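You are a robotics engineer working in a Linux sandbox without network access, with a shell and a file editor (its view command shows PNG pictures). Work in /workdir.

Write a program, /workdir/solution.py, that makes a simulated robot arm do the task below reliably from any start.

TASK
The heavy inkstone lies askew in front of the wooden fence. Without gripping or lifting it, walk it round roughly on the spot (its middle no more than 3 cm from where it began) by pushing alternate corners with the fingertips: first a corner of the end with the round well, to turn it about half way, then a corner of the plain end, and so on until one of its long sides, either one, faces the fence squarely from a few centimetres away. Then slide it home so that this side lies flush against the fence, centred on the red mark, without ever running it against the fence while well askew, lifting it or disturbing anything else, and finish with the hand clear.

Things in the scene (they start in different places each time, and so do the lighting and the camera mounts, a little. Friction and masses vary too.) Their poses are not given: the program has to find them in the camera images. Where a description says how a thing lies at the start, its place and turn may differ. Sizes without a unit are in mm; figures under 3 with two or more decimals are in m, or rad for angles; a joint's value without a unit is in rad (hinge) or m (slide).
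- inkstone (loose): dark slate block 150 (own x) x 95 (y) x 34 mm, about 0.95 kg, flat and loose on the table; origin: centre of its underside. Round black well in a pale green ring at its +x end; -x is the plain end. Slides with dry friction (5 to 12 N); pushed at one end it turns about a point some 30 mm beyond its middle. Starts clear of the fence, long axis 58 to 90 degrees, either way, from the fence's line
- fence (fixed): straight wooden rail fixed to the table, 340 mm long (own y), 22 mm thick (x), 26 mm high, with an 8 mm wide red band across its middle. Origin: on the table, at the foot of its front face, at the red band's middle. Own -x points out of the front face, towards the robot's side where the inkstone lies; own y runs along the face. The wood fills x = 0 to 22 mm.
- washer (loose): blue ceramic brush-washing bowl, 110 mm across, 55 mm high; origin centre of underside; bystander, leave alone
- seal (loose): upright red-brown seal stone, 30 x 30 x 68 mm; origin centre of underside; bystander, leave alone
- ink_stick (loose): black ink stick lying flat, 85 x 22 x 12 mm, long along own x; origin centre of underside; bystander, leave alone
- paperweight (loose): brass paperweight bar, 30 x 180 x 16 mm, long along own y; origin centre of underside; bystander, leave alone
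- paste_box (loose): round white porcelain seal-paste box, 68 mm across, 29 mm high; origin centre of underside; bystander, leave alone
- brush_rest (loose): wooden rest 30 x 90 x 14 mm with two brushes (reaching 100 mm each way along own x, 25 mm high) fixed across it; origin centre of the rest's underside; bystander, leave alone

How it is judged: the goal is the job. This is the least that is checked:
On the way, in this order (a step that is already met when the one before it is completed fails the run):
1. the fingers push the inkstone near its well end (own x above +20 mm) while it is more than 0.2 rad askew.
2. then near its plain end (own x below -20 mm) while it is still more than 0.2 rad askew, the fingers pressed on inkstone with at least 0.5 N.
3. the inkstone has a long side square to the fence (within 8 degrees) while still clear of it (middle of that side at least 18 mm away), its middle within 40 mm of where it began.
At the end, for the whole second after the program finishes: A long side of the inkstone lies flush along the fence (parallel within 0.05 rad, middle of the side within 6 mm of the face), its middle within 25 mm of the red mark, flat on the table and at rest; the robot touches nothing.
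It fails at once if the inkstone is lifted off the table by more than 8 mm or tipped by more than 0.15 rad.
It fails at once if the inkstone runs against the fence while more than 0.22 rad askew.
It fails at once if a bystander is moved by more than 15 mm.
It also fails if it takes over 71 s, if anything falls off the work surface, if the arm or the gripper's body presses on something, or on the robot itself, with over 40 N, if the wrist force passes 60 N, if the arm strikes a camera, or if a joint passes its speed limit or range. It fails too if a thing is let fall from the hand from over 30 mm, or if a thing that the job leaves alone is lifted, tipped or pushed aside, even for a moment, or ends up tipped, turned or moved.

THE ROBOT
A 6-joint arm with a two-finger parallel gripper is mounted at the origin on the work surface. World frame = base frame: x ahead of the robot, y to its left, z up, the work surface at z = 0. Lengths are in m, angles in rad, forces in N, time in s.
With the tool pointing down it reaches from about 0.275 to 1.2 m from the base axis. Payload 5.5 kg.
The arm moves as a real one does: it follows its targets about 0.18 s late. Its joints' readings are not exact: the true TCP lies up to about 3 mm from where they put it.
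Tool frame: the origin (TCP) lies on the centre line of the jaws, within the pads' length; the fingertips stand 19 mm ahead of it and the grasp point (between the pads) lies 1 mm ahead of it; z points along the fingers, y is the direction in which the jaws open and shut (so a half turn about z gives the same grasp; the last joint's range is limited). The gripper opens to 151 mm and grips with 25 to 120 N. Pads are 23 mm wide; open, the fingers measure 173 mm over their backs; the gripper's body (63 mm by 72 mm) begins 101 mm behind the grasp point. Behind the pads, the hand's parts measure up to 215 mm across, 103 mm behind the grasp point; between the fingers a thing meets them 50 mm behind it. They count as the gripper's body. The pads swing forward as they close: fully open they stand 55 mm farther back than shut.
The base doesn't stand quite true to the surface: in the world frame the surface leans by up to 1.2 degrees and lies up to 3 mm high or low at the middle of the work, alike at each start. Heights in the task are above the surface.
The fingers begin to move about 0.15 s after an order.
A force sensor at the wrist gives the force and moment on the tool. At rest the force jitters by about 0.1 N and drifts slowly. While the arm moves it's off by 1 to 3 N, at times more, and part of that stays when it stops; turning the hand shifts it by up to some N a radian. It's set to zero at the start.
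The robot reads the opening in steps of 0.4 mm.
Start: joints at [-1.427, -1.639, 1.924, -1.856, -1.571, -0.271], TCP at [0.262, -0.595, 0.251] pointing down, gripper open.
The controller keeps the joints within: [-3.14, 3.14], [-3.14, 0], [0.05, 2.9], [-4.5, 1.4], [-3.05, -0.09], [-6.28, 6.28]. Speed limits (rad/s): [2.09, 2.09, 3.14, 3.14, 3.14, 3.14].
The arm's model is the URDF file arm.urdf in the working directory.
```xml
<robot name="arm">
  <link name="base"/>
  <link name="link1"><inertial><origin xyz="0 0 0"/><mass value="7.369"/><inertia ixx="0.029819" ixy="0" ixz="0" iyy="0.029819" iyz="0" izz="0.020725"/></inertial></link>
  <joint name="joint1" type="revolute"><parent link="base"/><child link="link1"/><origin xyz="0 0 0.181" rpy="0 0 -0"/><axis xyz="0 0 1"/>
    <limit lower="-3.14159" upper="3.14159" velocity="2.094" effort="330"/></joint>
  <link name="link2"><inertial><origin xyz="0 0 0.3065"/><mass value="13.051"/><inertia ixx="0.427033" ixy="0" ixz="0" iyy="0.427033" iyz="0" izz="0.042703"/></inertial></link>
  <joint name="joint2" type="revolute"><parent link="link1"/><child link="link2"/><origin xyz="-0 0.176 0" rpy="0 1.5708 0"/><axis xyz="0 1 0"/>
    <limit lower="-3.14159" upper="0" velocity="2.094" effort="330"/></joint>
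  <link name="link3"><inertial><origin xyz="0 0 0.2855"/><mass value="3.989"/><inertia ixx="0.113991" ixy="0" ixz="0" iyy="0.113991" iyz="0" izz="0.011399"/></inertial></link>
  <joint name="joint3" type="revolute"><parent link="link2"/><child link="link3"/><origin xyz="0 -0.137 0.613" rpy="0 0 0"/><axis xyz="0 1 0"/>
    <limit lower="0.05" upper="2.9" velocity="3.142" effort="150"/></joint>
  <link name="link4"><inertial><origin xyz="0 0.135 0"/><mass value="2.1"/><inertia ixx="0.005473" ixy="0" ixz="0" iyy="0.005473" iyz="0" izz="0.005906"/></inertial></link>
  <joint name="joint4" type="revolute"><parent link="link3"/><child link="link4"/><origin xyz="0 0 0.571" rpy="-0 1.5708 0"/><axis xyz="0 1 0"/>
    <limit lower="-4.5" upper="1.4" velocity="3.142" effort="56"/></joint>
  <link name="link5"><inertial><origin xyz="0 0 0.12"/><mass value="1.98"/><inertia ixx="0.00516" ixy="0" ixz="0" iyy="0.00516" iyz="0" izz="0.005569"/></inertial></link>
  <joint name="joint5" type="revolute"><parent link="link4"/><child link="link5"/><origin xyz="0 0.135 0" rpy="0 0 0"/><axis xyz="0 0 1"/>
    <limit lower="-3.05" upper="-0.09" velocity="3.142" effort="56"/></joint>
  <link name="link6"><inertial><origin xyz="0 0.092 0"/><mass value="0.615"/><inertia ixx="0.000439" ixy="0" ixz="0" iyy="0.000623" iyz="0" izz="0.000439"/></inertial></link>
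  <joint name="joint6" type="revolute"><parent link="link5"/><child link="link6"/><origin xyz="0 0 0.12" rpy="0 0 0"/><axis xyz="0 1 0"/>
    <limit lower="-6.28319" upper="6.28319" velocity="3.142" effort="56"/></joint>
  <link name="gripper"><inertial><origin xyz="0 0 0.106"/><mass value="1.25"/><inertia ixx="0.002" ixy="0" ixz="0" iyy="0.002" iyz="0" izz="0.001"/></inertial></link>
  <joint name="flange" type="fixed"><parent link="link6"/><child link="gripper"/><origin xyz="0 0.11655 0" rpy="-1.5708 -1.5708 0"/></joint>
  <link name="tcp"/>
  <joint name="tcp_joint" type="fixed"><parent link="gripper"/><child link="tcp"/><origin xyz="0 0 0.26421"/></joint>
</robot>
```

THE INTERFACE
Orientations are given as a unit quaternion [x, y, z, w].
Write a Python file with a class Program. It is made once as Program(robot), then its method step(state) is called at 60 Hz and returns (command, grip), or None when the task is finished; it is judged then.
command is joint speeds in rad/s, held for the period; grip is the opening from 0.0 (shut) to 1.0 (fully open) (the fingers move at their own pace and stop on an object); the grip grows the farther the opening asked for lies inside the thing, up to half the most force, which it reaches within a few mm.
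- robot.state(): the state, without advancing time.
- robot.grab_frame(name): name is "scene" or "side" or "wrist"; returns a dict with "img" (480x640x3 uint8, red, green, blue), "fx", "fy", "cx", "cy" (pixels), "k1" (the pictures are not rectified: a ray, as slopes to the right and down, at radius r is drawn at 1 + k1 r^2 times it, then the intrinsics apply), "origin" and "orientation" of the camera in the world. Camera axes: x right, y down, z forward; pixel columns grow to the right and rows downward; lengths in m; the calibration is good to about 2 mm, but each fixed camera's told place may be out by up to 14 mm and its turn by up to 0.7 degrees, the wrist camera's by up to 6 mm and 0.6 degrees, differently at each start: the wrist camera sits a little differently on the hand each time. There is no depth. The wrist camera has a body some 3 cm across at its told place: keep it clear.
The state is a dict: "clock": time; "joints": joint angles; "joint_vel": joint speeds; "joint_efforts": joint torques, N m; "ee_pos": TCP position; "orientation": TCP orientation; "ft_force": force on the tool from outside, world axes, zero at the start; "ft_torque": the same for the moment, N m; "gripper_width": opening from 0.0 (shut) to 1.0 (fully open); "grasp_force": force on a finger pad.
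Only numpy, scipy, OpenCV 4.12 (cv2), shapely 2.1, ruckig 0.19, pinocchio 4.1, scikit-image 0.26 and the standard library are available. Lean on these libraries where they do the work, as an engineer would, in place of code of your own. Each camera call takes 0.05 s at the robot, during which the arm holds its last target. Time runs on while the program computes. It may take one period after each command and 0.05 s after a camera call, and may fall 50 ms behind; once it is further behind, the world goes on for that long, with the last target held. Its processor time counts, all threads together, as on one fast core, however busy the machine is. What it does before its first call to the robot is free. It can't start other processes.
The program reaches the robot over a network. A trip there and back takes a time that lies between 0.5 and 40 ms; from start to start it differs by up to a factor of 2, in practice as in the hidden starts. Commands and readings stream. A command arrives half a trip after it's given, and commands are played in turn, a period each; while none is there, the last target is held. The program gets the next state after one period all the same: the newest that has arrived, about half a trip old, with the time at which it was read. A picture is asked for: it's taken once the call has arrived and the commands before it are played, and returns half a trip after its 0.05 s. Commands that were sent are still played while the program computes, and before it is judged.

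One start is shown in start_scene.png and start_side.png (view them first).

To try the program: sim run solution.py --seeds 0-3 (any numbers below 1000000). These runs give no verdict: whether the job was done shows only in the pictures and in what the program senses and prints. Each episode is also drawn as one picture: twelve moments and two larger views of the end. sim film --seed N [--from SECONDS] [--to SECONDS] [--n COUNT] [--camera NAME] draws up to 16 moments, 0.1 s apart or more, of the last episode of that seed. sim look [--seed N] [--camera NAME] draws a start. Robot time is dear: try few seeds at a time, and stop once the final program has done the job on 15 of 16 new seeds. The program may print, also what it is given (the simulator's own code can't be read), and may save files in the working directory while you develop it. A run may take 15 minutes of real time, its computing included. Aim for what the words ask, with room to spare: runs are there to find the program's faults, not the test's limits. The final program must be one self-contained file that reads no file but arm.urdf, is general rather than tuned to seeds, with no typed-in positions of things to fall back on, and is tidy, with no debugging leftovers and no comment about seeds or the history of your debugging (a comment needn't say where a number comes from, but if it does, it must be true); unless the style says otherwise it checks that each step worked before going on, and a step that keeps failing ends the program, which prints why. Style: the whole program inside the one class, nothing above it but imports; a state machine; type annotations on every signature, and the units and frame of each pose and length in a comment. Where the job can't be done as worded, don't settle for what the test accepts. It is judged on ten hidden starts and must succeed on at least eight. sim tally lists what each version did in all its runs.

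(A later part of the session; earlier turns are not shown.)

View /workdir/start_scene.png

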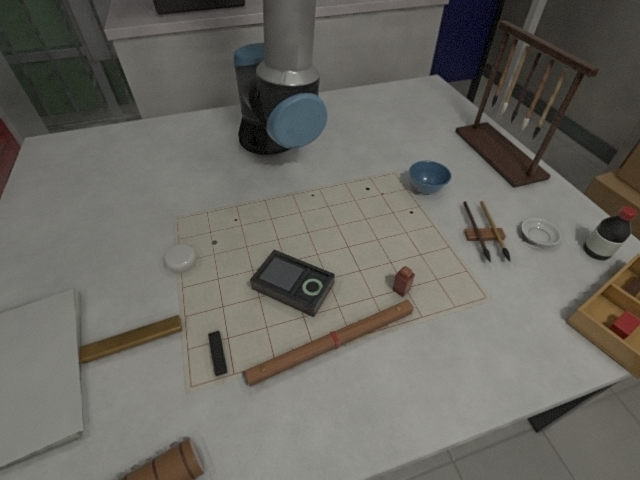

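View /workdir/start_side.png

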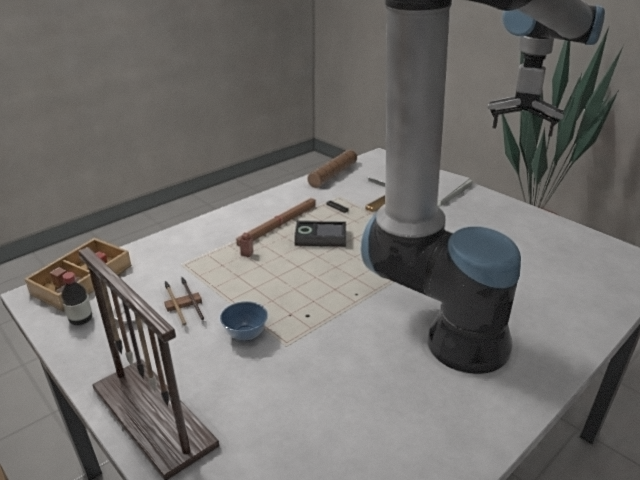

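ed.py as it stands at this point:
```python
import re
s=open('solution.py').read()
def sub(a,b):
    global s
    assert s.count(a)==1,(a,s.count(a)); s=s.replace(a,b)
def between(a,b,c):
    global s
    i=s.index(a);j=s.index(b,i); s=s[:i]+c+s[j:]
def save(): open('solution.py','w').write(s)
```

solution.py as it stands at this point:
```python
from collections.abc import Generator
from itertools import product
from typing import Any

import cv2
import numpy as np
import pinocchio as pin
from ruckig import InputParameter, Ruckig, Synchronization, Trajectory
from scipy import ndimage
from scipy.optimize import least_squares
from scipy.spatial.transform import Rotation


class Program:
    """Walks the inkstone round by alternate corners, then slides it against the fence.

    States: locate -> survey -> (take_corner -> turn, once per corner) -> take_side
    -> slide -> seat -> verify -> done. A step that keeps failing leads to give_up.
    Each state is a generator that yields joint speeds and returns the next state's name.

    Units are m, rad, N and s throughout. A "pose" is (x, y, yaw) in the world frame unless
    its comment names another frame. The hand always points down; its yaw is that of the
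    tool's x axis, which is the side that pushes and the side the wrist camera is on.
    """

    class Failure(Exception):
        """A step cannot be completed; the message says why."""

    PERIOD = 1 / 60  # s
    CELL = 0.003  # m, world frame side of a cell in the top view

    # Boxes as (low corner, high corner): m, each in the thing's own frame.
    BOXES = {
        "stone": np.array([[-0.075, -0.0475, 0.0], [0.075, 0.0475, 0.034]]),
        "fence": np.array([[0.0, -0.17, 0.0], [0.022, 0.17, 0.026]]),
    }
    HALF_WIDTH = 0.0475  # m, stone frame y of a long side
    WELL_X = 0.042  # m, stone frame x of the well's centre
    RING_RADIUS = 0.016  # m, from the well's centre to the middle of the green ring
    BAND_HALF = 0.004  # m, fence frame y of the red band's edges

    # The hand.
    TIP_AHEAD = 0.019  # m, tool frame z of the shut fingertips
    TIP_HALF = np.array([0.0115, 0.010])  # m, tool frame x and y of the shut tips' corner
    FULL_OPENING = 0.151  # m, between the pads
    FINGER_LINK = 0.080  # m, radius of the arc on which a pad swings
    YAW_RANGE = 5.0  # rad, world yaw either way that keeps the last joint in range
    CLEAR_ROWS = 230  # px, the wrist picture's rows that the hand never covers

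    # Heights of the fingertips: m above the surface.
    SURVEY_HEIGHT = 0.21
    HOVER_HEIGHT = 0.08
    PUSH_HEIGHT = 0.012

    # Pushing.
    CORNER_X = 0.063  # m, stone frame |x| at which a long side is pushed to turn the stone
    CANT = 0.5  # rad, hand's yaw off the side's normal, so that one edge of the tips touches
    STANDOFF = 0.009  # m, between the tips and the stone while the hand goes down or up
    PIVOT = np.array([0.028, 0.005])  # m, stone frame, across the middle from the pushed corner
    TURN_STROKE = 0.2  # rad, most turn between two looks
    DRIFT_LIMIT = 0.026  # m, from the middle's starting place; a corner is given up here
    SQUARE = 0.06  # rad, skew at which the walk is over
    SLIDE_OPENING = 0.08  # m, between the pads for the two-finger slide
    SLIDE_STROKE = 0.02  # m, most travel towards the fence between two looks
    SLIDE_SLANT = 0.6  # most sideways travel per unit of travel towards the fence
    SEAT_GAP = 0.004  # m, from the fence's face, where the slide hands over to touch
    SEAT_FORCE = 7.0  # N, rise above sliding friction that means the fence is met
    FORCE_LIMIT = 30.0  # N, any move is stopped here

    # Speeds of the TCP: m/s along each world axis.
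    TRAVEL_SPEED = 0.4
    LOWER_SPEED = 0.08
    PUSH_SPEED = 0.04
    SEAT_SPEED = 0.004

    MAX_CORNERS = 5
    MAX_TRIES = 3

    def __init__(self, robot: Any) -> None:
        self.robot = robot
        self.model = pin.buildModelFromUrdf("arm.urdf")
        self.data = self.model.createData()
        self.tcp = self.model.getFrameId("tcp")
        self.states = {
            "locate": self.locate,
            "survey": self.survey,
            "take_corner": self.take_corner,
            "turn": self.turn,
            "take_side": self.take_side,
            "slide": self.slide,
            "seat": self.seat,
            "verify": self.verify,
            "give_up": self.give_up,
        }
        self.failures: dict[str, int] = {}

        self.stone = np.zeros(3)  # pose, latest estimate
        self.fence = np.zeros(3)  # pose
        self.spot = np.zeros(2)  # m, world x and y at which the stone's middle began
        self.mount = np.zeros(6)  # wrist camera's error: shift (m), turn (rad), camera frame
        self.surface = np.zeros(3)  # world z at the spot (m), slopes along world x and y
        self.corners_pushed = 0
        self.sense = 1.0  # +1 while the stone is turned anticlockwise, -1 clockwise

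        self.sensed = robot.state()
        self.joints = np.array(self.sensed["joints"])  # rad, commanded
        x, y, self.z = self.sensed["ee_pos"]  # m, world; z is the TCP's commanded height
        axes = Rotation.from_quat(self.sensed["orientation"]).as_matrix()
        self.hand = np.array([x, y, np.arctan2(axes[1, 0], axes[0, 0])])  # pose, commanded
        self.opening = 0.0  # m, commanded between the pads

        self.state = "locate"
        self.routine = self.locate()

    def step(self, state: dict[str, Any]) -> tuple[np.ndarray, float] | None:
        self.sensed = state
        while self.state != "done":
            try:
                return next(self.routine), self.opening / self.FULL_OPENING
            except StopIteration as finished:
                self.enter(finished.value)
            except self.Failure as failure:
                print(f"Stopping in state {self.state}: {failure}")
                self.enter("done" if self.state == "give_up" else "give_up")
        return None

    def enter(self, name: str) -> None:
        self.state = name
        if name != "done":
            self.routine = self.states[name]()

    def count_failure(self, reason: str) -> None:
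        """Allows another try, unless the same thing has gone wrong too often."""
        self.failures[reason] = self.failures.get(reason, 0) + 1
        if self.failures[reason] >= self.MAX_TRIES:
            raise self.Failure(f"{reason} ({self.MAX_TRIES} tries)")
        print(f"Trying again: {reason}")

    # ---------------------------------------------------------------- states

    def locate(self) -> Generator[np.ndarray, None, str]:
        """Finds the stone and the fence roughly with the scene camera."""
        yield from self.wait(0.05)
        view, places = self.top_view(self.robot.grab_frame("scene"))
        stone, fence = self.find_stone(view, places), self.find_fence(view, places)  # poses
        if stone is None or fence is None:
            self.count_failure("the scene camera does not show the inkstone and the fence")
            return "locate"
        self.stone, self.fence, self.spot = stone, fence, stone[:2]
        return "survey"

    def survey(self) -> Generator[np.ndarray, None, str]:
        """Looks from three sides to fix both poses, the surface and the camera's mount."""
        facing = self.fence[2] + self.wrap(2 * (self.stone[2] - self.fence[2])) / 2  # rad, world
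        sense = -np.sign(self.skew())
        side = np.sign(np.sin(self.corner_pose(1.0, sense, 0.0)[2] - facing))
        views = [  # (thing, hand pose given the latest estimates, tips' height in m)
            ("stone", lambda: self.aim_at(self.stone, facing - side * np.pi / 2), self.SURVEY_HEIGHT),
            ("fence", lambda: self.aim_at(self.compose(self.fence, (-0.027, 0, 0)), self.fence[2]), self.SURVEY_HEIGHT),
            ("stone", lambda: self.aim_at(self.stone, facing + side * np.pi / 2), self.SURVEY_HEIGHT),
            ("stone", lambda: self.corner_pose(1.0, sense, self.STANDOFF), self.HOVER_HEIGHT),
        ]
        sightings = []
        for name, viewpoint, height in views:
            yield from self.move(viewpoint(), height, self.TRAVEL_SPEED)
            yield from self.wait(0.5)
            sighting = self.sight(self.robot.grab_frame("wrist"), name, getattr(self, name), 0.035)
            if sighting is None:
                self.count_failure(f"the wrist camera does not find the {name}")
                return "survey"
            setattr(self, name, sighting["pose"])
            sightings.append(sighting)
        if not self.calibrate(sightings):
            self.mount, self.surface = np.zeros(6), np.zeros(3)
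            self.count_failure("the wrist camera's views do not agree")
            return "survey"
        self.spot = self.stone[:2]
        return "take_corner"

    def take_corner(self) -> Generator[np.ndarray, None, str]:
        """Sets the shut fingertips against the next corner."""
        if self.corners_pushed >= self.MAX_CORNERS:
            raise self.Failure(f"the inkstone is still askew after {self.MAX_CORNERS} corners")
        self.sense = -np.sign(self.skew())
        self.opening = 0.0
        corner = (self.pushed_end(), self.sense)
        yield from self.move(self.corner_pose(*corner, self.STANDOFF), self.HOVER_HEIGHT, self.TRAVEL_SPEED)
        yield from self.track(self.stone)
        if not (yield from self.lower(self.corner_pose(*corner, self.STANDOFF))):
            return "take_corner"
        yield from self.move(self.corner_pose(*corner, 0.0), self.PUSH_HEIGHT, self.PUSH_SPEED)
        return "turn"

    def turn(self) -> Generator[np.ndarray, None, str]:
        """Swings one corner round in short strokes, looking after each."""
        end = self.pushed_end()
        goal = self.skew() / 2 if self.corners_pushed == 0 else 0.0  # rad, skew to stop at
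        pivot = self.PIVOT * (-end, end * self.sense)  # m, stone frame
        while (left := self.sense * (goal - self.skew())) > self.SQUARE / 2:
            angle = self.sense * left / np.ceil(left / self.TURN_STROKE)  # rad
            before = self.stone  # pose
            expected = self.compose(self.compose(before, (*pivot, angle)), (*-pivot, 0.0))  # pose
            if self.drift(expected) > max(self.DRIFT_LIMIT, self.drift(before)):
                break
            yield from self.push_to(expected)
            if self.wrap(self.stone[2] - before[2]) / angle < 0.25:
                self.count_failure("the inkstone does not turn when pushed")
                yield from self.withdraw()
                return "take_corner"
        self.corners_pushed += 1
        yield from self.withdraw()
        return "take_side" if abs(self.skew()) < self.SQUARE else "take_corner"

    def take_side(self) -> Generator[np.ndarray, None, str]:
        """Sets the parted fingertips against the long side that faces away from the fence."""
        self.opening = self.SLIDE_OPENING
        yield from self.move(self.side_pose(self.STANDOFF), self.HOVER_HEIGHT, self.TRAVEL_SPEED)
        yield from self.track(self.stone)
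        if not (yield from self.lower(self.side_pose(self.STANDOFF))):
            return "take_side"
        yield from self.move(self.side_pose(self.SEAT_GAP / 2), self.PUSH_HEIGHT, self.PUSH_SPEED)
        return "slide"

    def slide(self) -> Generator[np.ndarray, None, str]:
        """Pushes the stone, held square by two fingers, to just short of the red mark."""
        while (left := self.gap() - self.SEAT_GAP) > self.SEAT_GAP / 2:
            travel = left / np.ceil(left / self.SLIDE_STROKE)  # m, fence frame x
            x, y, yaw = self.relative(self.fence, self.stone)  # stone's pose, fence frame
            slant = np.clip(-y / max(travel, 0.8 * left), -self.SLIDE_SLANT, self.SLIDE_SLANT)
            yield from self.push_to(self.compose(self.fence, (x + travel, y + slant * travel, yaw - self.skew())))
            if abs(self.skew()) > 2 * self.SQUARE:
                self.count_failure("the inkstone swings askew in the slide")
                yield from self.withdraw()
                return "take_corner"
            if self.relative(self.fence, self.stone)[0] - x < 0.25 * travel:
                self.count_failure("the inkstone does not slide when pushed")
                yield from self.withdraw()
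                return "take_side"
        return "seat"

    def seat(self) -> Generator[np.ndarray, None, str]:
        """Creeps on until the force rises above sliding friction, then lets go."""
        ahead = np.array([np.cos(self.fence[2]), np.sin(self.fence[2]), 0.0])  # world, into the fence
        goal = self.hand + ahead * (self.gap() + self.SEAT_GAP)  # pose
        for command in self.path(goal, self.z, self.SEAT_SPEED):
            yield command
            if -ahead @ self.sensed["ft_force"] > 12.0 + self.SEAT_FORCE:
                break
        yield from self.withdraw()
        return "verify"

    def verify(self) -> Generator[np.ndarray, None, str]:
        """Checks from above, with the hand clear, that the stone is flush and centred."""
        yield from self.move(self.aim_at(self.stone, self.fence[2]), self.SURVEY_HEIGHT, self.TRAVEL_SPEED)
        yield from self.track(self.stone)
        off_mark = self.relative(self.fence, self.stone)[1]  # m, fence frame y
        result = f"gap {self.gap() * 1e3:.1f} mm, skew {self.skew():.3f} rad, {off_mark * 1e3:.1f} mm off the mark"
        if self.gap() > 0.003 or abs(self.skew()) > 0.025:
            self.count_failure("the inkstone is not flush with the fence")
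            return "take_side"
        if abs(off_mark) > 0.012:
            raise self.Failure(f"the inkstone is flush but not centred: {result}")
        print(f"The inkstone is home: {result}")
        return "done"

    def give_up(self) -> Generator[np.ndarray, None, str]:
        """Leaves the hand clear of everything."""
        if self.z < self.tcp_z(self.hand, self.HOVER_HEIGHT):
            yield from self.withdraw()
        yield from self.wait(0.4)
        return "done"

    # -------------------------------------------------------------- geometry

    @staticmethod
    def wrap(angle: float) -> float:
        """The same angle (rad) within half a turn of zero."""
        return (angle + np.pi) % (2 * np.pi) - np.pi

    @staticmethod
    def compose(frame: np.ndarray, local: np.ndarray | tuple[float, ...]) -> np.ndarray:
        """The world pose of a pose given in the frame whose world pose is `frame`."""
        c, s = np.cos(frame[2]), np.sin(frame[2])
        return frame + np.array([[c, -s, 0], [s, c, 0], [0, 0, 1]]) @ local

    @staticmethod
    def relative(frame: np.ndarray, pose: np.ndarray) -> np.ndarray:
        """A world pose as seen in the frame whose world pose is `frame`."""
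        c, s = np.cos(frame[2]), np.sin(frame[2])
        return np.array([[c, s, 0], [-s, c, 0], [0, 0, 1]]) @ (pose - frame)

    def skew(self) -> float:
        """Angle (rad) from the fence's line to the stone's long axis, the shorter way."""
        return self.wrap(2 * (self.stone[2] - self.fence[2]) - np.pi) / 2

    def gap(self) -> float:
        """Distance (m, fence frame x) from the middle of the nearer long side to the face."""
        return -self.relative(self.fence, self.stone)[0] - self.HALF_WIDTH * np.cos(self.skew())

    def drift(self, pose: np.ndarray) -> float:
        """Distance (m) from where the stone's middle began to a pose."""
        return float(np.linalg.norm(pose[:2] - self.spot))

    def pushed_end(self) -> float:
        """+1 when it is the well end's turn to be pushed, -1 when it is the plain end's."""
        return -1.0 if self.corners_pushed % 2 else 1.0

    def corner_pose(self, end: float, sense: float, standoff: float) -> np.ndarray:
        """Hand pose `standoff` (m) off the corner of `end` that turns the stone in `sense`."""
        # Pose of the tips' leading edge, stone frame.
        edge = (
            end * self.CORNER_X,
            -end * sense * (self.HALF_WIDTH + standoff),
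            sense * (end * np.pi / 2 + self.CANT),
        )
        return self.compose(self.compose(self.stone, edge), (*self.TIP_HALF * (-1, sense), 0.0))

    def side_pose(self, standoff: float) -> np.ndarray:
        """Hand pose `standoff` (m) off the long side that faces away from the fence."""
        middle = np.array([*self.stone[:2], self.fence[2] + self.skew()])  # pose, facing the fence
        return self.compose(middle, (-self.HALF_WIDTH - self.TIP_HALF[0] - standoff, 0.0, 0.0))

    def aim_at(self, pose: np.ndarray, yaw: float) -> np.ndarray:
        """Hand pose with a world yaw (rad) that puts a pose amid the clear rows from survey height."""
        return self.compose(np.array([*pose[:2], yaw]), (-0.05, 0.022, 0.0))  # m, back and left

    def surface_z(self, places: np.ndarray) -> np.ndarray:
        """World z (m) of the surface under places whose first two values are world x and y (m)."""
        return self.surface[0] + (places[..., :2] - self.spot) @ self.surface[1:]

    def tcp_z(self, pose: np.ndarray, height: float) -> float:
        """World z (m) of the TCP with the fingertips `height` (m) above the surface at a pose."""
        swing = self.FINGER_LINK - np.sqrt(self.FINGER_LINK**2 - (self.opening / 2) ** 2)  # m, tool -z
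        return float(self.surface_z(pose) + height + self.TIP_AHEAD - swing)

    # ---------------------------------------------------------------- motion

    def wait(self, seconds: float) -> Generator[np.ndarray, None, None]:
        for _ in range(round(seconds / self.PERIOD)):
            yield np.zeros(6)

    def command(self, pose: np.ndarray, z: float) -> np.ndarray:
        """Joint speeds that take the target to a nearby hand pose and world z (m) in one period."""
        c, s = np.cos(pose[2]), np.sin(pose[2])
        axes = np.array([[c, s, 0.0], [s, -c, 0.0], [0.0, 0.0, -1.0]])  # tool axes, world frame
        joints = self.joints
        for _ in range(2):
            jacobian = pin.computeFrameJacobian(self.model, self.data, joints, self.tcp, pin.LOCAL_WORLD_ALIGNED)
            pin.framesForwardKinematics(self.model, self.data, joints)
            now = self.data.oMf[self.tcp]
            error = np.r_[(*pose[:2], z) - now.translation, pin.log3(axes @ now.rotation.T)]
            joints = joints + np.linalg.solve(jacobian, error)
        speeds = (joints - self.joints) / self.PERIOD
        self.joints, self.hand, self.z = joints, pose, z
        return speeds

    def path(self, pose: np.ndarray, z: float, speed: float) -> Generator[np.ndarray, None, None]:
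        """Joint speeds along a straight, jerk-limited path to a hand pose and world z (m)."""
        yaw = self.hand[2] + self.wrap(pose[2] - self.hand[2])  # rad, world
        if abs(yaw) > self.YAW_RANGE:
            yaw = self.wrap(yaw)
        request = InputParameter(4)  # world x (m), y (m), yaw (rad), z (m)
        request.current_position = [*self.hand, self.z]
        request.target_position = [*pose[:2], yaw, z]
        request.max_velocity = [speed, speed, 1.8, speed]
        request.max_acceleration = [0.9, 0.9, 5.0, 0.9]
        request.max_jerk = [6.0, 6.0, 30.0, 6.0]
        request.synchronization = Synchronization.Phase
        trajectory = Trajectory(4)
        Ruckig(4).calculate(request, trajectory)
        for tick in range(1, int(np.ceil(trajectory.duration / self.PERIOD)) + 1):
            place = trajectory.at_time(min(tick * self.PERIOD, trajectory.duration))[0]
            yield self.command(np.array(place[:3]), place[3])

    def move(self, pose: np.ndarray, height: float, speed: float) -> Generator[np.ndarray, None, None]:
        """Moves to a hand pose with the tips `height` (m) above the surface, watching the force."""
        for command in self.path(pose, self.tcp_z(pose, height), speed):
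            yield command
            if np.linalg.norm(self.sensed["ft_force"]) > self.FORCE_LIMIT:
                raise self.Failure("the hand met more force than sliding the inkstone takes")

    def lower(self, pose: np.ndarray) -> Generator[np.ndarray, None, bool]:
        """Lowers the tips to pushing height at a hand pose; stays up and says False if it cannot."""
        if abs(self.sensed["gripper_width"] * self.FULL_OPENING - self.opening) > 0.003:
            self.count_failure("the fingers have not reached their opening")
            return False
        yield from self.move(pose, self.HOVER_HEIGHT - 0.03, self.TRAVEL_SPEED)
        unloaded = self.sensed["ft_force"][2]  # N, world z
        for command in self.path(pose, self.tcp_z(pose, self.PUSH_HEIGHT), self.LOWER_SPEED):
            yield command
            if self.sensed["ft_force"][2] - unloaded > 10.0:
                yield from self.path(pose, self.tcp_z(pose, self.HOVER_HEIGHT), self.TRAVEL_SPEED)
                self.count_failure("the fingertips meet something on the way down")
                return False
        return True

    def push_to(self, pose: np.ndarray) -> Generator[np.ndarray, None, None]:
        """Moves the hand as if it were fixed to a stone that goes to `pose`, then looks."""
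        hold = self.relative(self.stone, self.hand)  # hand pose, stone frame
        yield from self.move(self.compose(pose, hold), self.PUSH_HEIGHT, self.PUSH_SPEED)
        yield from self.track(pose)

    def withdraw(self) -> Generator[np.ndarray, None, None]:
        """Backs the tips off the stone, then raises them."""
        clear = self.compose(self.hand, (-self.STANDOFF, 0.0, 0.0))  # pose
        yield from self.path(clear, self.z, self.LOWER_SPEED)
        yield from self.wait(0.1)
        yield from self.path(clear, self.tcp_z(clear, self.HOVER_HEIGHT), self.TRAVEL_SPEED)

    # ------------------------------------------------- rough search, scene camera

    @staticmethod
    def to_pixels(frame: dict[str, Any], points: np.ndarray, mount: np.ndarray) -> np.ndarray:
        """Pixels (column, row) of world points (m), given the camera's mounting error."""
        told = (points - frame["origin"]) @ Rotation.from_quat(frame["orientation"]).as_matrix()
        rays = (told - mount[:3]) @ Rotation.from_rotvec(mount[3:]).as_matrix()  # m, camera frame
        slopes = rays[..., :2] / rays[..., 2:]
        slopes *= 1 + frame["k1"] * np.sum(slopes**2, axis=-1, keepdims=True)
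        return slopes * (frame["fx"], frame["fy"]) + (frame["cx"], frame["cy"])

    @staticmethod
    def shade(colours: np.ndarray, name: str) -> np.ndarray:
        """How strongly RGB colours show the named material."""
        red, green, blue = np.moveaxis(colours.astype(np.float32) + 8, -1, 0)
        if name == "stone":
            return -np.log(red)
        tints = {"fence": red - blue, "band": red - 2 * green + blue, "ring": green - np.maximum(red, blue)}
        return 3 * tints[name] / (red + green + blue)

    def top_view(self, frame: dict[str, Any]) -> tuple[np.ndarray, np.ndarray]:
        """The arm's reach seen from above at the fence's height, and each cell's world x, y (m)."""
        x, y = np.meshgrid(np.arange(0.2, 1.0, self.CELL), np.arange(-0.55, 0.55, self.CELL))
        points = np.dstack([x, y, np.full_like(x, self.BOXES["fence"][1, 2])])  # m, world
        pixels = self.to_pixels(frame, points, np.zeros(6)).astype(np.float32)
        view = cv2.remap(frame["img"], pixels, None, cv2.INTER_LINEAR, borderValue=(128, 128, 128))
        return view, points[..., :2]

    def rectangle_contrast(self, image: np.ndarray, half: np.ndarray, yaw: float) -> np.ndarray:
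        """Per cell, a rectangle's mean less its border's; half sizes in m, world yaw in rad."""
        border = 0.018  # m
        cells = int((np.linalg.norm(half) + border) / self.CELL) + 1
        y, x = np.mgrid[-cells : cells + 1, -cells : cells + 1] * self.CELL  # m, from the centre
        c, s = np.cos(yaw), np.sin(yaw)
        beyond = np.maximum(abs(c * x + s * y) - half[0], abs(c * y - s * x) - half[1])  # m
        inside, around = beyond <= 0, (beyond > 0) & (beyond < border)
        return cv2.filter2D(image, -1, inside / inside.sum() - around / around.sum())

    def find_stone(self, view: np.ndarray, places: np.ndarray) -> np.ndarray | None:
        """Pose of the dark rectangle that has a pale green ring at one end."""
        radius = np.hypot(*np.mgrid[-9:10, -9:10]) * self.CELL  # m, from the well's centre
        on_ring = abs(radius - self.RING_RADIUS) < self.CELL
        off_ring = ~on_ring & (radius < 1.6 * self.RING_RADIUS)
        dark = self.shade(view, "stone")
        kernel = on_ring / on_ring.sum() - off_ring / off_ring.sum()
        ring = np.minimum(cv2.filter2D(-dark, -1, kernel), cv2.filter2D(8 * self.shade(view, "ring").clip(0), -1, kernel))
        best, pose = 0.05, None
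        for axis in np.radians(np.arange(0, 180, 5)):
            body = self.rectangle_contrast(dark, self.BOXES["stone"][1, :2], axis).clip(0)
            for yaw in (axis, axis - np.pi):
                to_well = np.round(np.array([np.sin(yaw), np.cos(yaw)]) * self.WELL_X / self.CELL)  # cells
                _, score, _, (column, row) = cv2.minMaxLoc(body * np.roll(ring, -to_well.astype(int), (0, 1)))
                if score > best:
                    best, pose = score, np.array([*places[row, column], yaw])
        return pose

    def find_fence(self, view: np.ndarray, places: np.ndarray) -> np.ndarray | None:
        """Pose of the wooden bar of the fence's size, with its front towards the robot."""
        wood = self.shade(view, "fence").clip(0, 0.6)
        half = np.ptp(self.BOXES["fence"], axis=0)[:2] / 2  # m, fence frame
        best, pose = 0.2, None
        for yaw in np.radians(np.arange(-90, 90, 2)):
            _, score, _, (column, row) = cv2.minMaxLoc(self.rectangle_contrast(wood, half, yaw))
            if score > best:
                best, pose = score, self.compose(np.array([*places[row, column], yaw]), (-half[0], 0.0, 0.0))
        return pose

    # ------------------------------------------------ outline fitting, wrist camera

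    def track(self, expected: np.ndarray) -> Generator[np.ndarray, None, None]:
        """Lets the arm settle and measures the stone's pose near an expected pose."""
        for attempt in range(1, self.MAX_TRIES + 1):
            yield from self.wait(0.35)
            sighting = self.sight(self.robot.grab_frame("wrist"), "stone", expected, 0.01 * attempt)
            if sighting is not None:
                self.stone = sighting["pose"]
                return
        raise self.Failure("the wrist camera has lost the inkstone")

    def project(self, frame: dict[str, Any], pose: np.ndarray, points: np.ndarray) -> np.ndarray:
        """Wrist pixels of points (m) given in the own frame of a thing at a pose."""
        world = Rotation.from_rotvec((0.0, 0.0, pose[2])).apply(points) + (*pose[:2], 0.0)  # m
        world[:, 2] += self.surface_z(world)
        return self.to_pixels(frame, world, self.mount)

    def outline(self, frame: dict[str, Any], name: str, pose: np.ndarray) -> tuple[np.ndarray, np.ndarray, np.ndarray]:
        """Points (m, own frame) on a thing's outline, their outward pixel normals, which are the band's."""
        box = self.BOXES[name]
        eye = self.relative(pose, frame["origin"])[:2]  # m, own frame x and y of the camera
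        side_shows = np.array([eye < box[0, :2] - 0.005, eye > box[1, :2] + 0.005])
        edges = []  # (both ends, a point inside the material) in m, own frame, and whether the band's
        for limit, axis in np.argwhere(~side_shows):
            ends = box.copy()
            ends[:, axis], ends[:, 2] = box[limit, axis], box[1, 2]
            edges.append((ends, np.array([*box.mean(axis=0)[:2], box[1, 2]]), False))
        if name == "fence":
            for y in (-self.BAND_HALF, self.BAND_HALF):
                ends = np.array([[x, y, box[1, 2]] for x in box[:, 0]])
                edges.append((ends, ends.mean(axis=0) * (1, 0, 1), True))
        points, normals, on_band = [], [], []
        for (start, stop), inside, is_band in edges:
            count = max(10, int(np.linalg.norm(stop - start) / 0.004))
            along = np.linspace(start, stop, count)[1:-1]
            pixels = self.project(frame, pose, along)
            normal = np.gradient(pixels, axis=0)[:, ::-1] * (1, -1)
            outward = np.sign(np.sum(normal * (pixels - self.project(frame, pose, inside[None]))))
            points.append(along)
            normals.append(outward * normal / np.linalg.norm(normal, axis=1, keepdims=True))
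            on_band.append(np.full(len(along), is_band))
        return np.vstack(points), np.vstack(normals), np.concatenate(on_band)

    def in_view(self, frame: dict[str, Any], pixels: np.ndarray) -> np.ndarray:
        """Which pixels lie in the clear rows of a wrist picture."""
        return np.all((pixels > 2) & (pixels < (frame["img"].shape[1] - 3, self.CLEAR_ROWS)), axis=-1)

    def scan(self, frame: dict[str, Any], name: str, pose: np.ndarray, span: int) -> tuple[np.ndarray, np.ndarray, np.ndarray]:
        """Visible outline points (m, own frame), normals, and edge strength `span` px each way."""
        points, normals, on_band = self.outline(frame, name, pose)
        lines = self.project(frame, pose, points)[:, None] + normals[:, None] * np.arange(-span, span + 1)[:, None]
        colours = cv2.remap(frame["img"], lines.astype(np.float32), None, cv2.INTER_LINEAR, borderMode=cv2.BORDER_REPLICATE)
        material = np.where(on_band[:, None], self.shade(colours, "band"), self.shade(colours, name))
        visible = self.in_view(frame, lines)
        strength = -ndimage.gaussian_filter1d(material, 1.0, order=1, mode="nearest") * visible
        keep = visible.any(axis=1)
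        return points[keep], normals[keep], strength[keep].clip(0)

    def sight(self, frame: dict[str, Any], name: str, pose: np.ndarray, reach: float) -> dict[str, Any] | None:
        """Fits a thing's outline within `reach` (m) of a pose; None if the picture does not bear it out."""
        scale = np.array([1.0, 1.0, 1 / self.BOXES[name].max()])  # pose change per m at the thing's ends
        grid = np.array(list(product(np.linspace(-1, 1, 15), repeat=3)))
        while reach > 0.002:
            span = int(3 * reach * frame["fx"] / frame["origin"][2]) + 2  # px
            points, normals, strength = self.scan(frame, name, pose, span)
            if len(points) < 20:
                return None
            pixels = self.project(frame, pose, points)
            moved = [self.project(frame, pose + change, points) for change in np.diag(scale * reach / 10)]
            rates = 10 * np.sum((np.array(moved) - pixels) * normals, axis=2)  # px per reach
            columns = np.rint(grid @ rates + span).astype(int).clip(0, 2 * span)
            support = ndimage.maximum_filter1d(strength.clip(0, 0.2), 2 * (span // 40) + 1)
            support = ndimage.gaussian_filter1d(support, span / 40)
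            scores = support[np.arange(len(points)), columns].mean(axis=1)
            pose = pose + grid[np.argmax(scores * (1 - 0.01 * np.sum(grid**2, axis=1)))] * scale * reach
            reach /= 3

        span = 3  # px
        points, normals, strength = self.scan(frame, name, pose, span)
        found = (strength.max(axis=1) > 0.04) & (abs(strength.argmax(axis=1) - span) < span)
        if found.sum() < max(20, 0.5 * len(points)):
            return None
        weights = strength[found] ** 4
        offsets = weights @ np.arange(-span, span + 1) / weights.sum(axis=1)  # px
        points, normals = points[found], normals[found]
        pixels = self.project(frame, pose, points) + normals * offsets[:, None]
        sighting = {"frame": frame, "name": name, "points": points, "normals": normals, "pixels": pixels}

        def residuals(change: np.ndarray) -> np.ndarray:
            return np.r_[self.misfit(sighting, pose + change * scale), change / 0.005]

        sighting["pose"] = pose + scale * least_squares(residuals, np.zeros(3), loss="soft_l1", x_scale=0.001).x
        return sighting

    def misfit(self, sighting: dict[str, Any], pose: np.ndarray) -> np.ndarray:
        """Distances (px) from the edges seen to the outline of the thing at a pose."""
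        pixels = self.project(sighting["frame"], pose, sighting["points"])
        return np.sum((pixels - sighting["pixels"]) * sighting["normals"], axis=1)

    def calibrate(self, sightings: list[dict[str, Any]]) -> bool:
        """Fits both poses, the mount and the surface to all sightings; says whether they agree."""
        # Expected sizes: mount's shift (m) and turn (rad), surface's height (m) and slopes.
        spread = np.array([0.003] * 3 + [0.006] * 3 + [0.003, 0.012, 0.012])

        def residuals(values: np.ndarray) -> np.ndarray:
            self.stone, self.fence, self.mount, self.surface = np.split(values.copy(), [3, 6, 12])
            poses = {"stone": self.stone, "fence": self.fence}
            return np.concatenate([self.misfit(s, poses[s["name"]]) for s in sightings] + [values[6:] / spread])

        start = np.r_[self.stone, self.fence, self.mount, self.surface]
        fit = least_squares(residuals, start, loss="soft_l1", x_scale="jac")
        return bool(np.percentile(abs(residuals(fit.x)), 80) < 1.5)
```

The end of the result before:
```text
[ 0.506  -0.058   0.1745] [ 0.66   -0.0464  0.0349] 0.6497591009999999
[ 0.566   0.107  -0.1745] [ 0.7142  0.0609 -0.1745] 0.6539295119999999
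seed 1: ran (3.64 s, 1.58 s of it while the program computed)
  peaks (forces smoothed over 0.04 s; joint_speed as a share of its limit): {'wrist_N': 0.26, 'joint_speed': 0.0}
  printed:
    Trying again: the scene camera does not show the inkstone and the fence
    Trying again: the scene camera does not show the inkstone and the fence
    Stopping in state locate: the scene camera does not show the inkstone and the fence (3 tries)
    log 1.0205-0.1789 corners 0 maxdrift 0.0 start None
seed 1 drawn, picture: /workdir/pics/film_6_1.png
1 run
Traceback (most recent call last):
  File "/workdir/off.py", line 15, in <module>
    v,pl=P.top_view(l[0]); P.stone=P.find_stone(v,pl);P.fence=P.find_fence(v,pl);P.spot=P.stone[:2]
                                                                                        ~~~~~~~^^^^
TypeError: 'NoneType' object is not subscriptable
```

```bash
cd /workdir; for s in 7 8 9 10 11 12 13 14 15 16 17 18 19 20 21 22 23 24; do sim look --seed $s --camera scene >/dev/null; done; ls pics; cat > t.py <<'E'
import pickle,glob,cv2,numpy as np
from solution import Program
l=pickle.load(open(sorted(glob.glob('data/p_*'))[0],'rb'))
class R: state=lambda s:l[0]['st']
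P=Program(R());out=[]
for fn in sorted(glob.glob('pics/look_*'),key=lambda n:int(n[10:-4])):
    if fn.endswith('_7.png'):continue
    f=dict(l[0]);f['img']=cv2.imread(fn)[...,::-1].copy()
    v,pl=P.top_view(f);im=v[...,::-1].copy()
    for p in (P.find_stone(v,pl),P.find_fence(v,pl)):
        if p is None: print(fn,'none');continue
        c=(p[:2]-pl[0,0])/P.CELL;cv2.line(im,tuple(c.astype(int).tolist()),tuple((c+10*np.array([np.cos(p[2]),np.sin(p[2])])).astype(int).tolist()),(0,255,255))
    g=np.uint8((P.shade(v,'ring')*1500).clip(0,255))
    out.append(np.hstack([im[90:320,50:210],np.dstack([g]*3)[90:320,50:210]]))
cv2.imwrite('m.png',np.vstack([np.hstack(out[i:i+6]) for i in range(0,24,6)]))
E
python3 t.py
```

View /workdir/m.png

```text
film_5_1.png
film_5_2.png
film_5_3.png
film_5_4.png
film_6_1.png
look_1.png
look_10.png
look_11.png
look_12.png
look_13.png
look_14.png
look_15.png
look_16.png
look_17.png
look_18.png
look_19.png
look_2.png
look_20.png
look_21.png
look_22.png
look_23.png
look_24.png
look_25.png
look_3.png
look_4.png
look_5.png
look_6.png
look_7.png
look_8.png
look_9.png
pics/look_1.png none
pics/look_6.png none
pics/look_8.png none
pics/look_11.png none
pics/look_19.png none
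```

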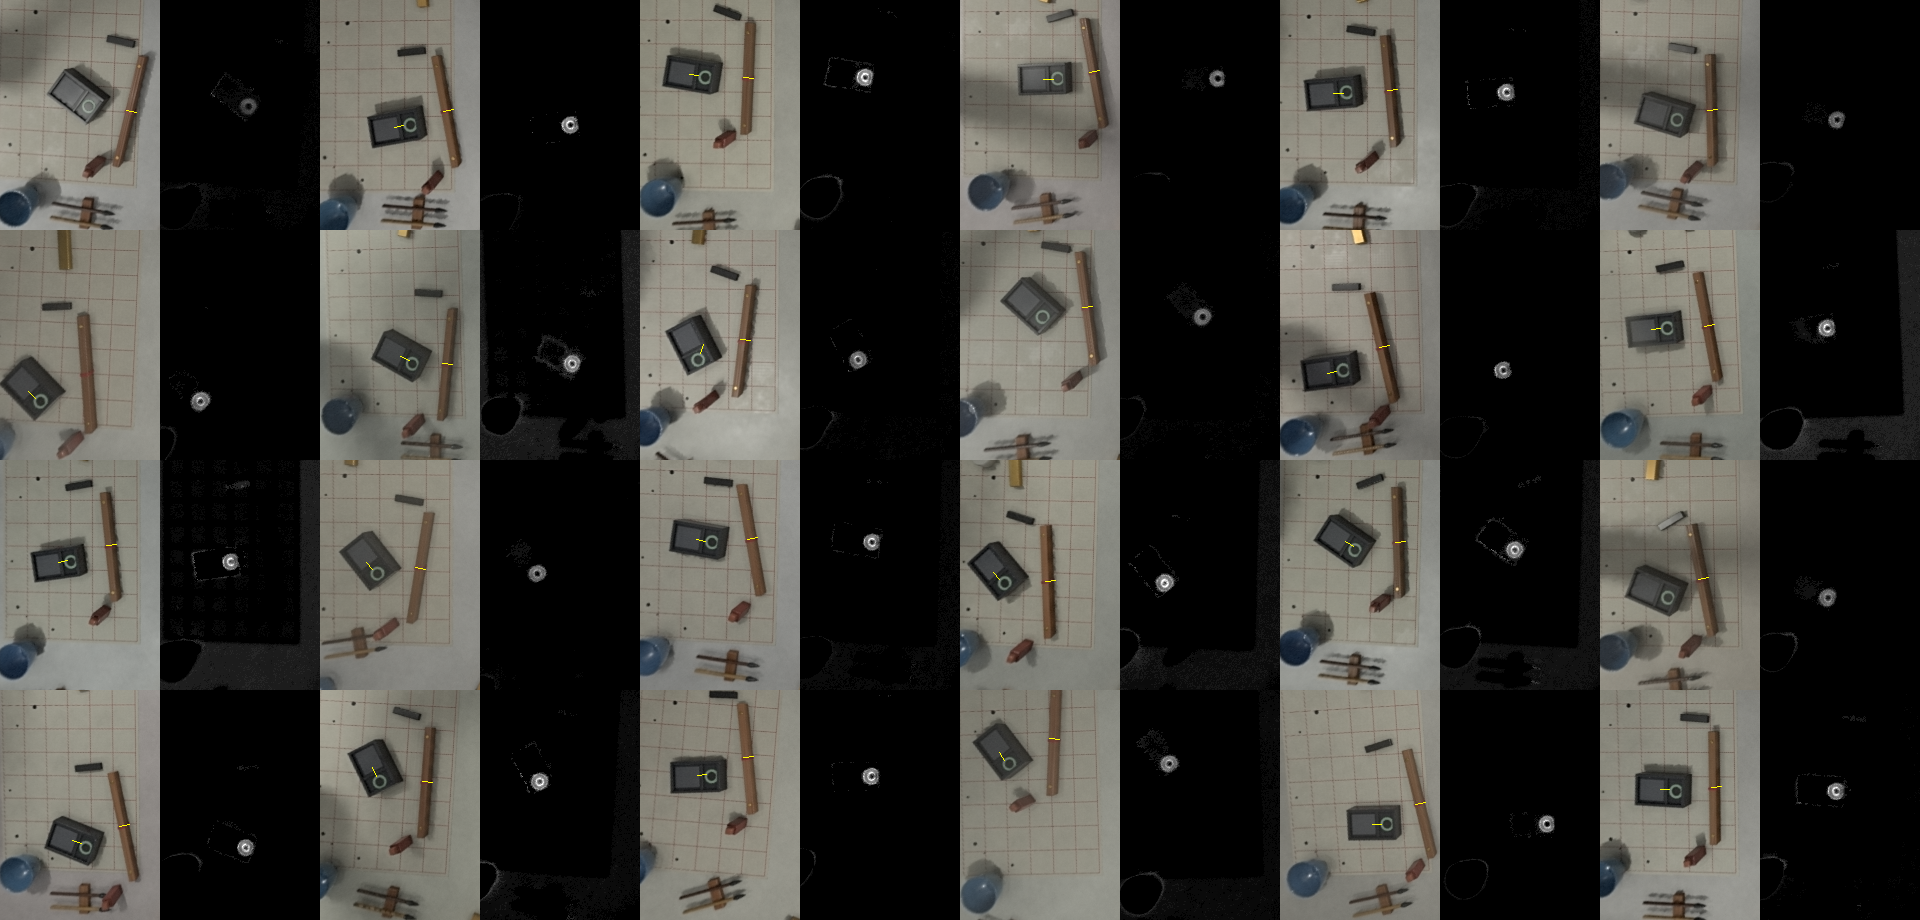

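```bash
cd /workdir; python3 - <<'E'
from ed import *
between("        radius = np.hypot(","    def find_fence",'''        green = self.shade(view, "ring").clip(0)
        blur = self.RING_RADIUS / self.CELL  # cells
        ring = ndimage.gaussian_filter(green, 0.7 * blur) - ndimage.gaussian_filter(green, 2 * blur)
        dark = self.shade(view, "stone") - 2 * self.shade(view, "fence").clip(0)
        best, pose = 0.002, None
        for axis in np.radians(np.arange(0, 180, 5)):
            body = self.rectangle_contrast(dark, self.BOXES["stone"][1, :2], axis).clip(0)
            for yaw in (axis, axis - np.pi):
                to_well = np.round(np.array([np.sin(yaw), np.cos(yaw)]) * self.WELL_X / self.CELL)  # cells
                _, score, _, (column, row) = cv2.minMaxLoc(body * np.roll(ring, -to_well.astype(int), (0, 1)))
                if score > best:
                    best, pose = score, np.array([*places[row, column], yaw])
        return pose

''')
sub("best, pose = 0.2, None","best, pose = 0.08, None")
between('        """Finds the stone and the fence roughly',"        stone, fence = self.find",'''        """Finds the stone and the fence roughly, with the other fixed camera at each new try."""
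        yield from self.wait(0.05)
        view, places = self.top_view(self.robot.grab_frame(next(self.fixed_cameras)))
''')
sub("the scene camera does not show","the fixed cameras do not show")
sub("import product","import cycle, product")
sub("        self.failures: dict[str, int] = {}\n",'        self.failures: dict[str, int] = {}\n        self.fixed_cameras = cycle(("scene", "side"))\n')
sub('''find the {name}")
                return "survey"''','''find the {name}")
                yield from self.move(self.hand, self.SURVEY_HEIGHT, self.TRAVEL_SPEED)
                return "locate"''')
sub("rough search, scene camera","rough search, fixed cameras")
save()
E
python3 t.py
```

View /workdir/m.png

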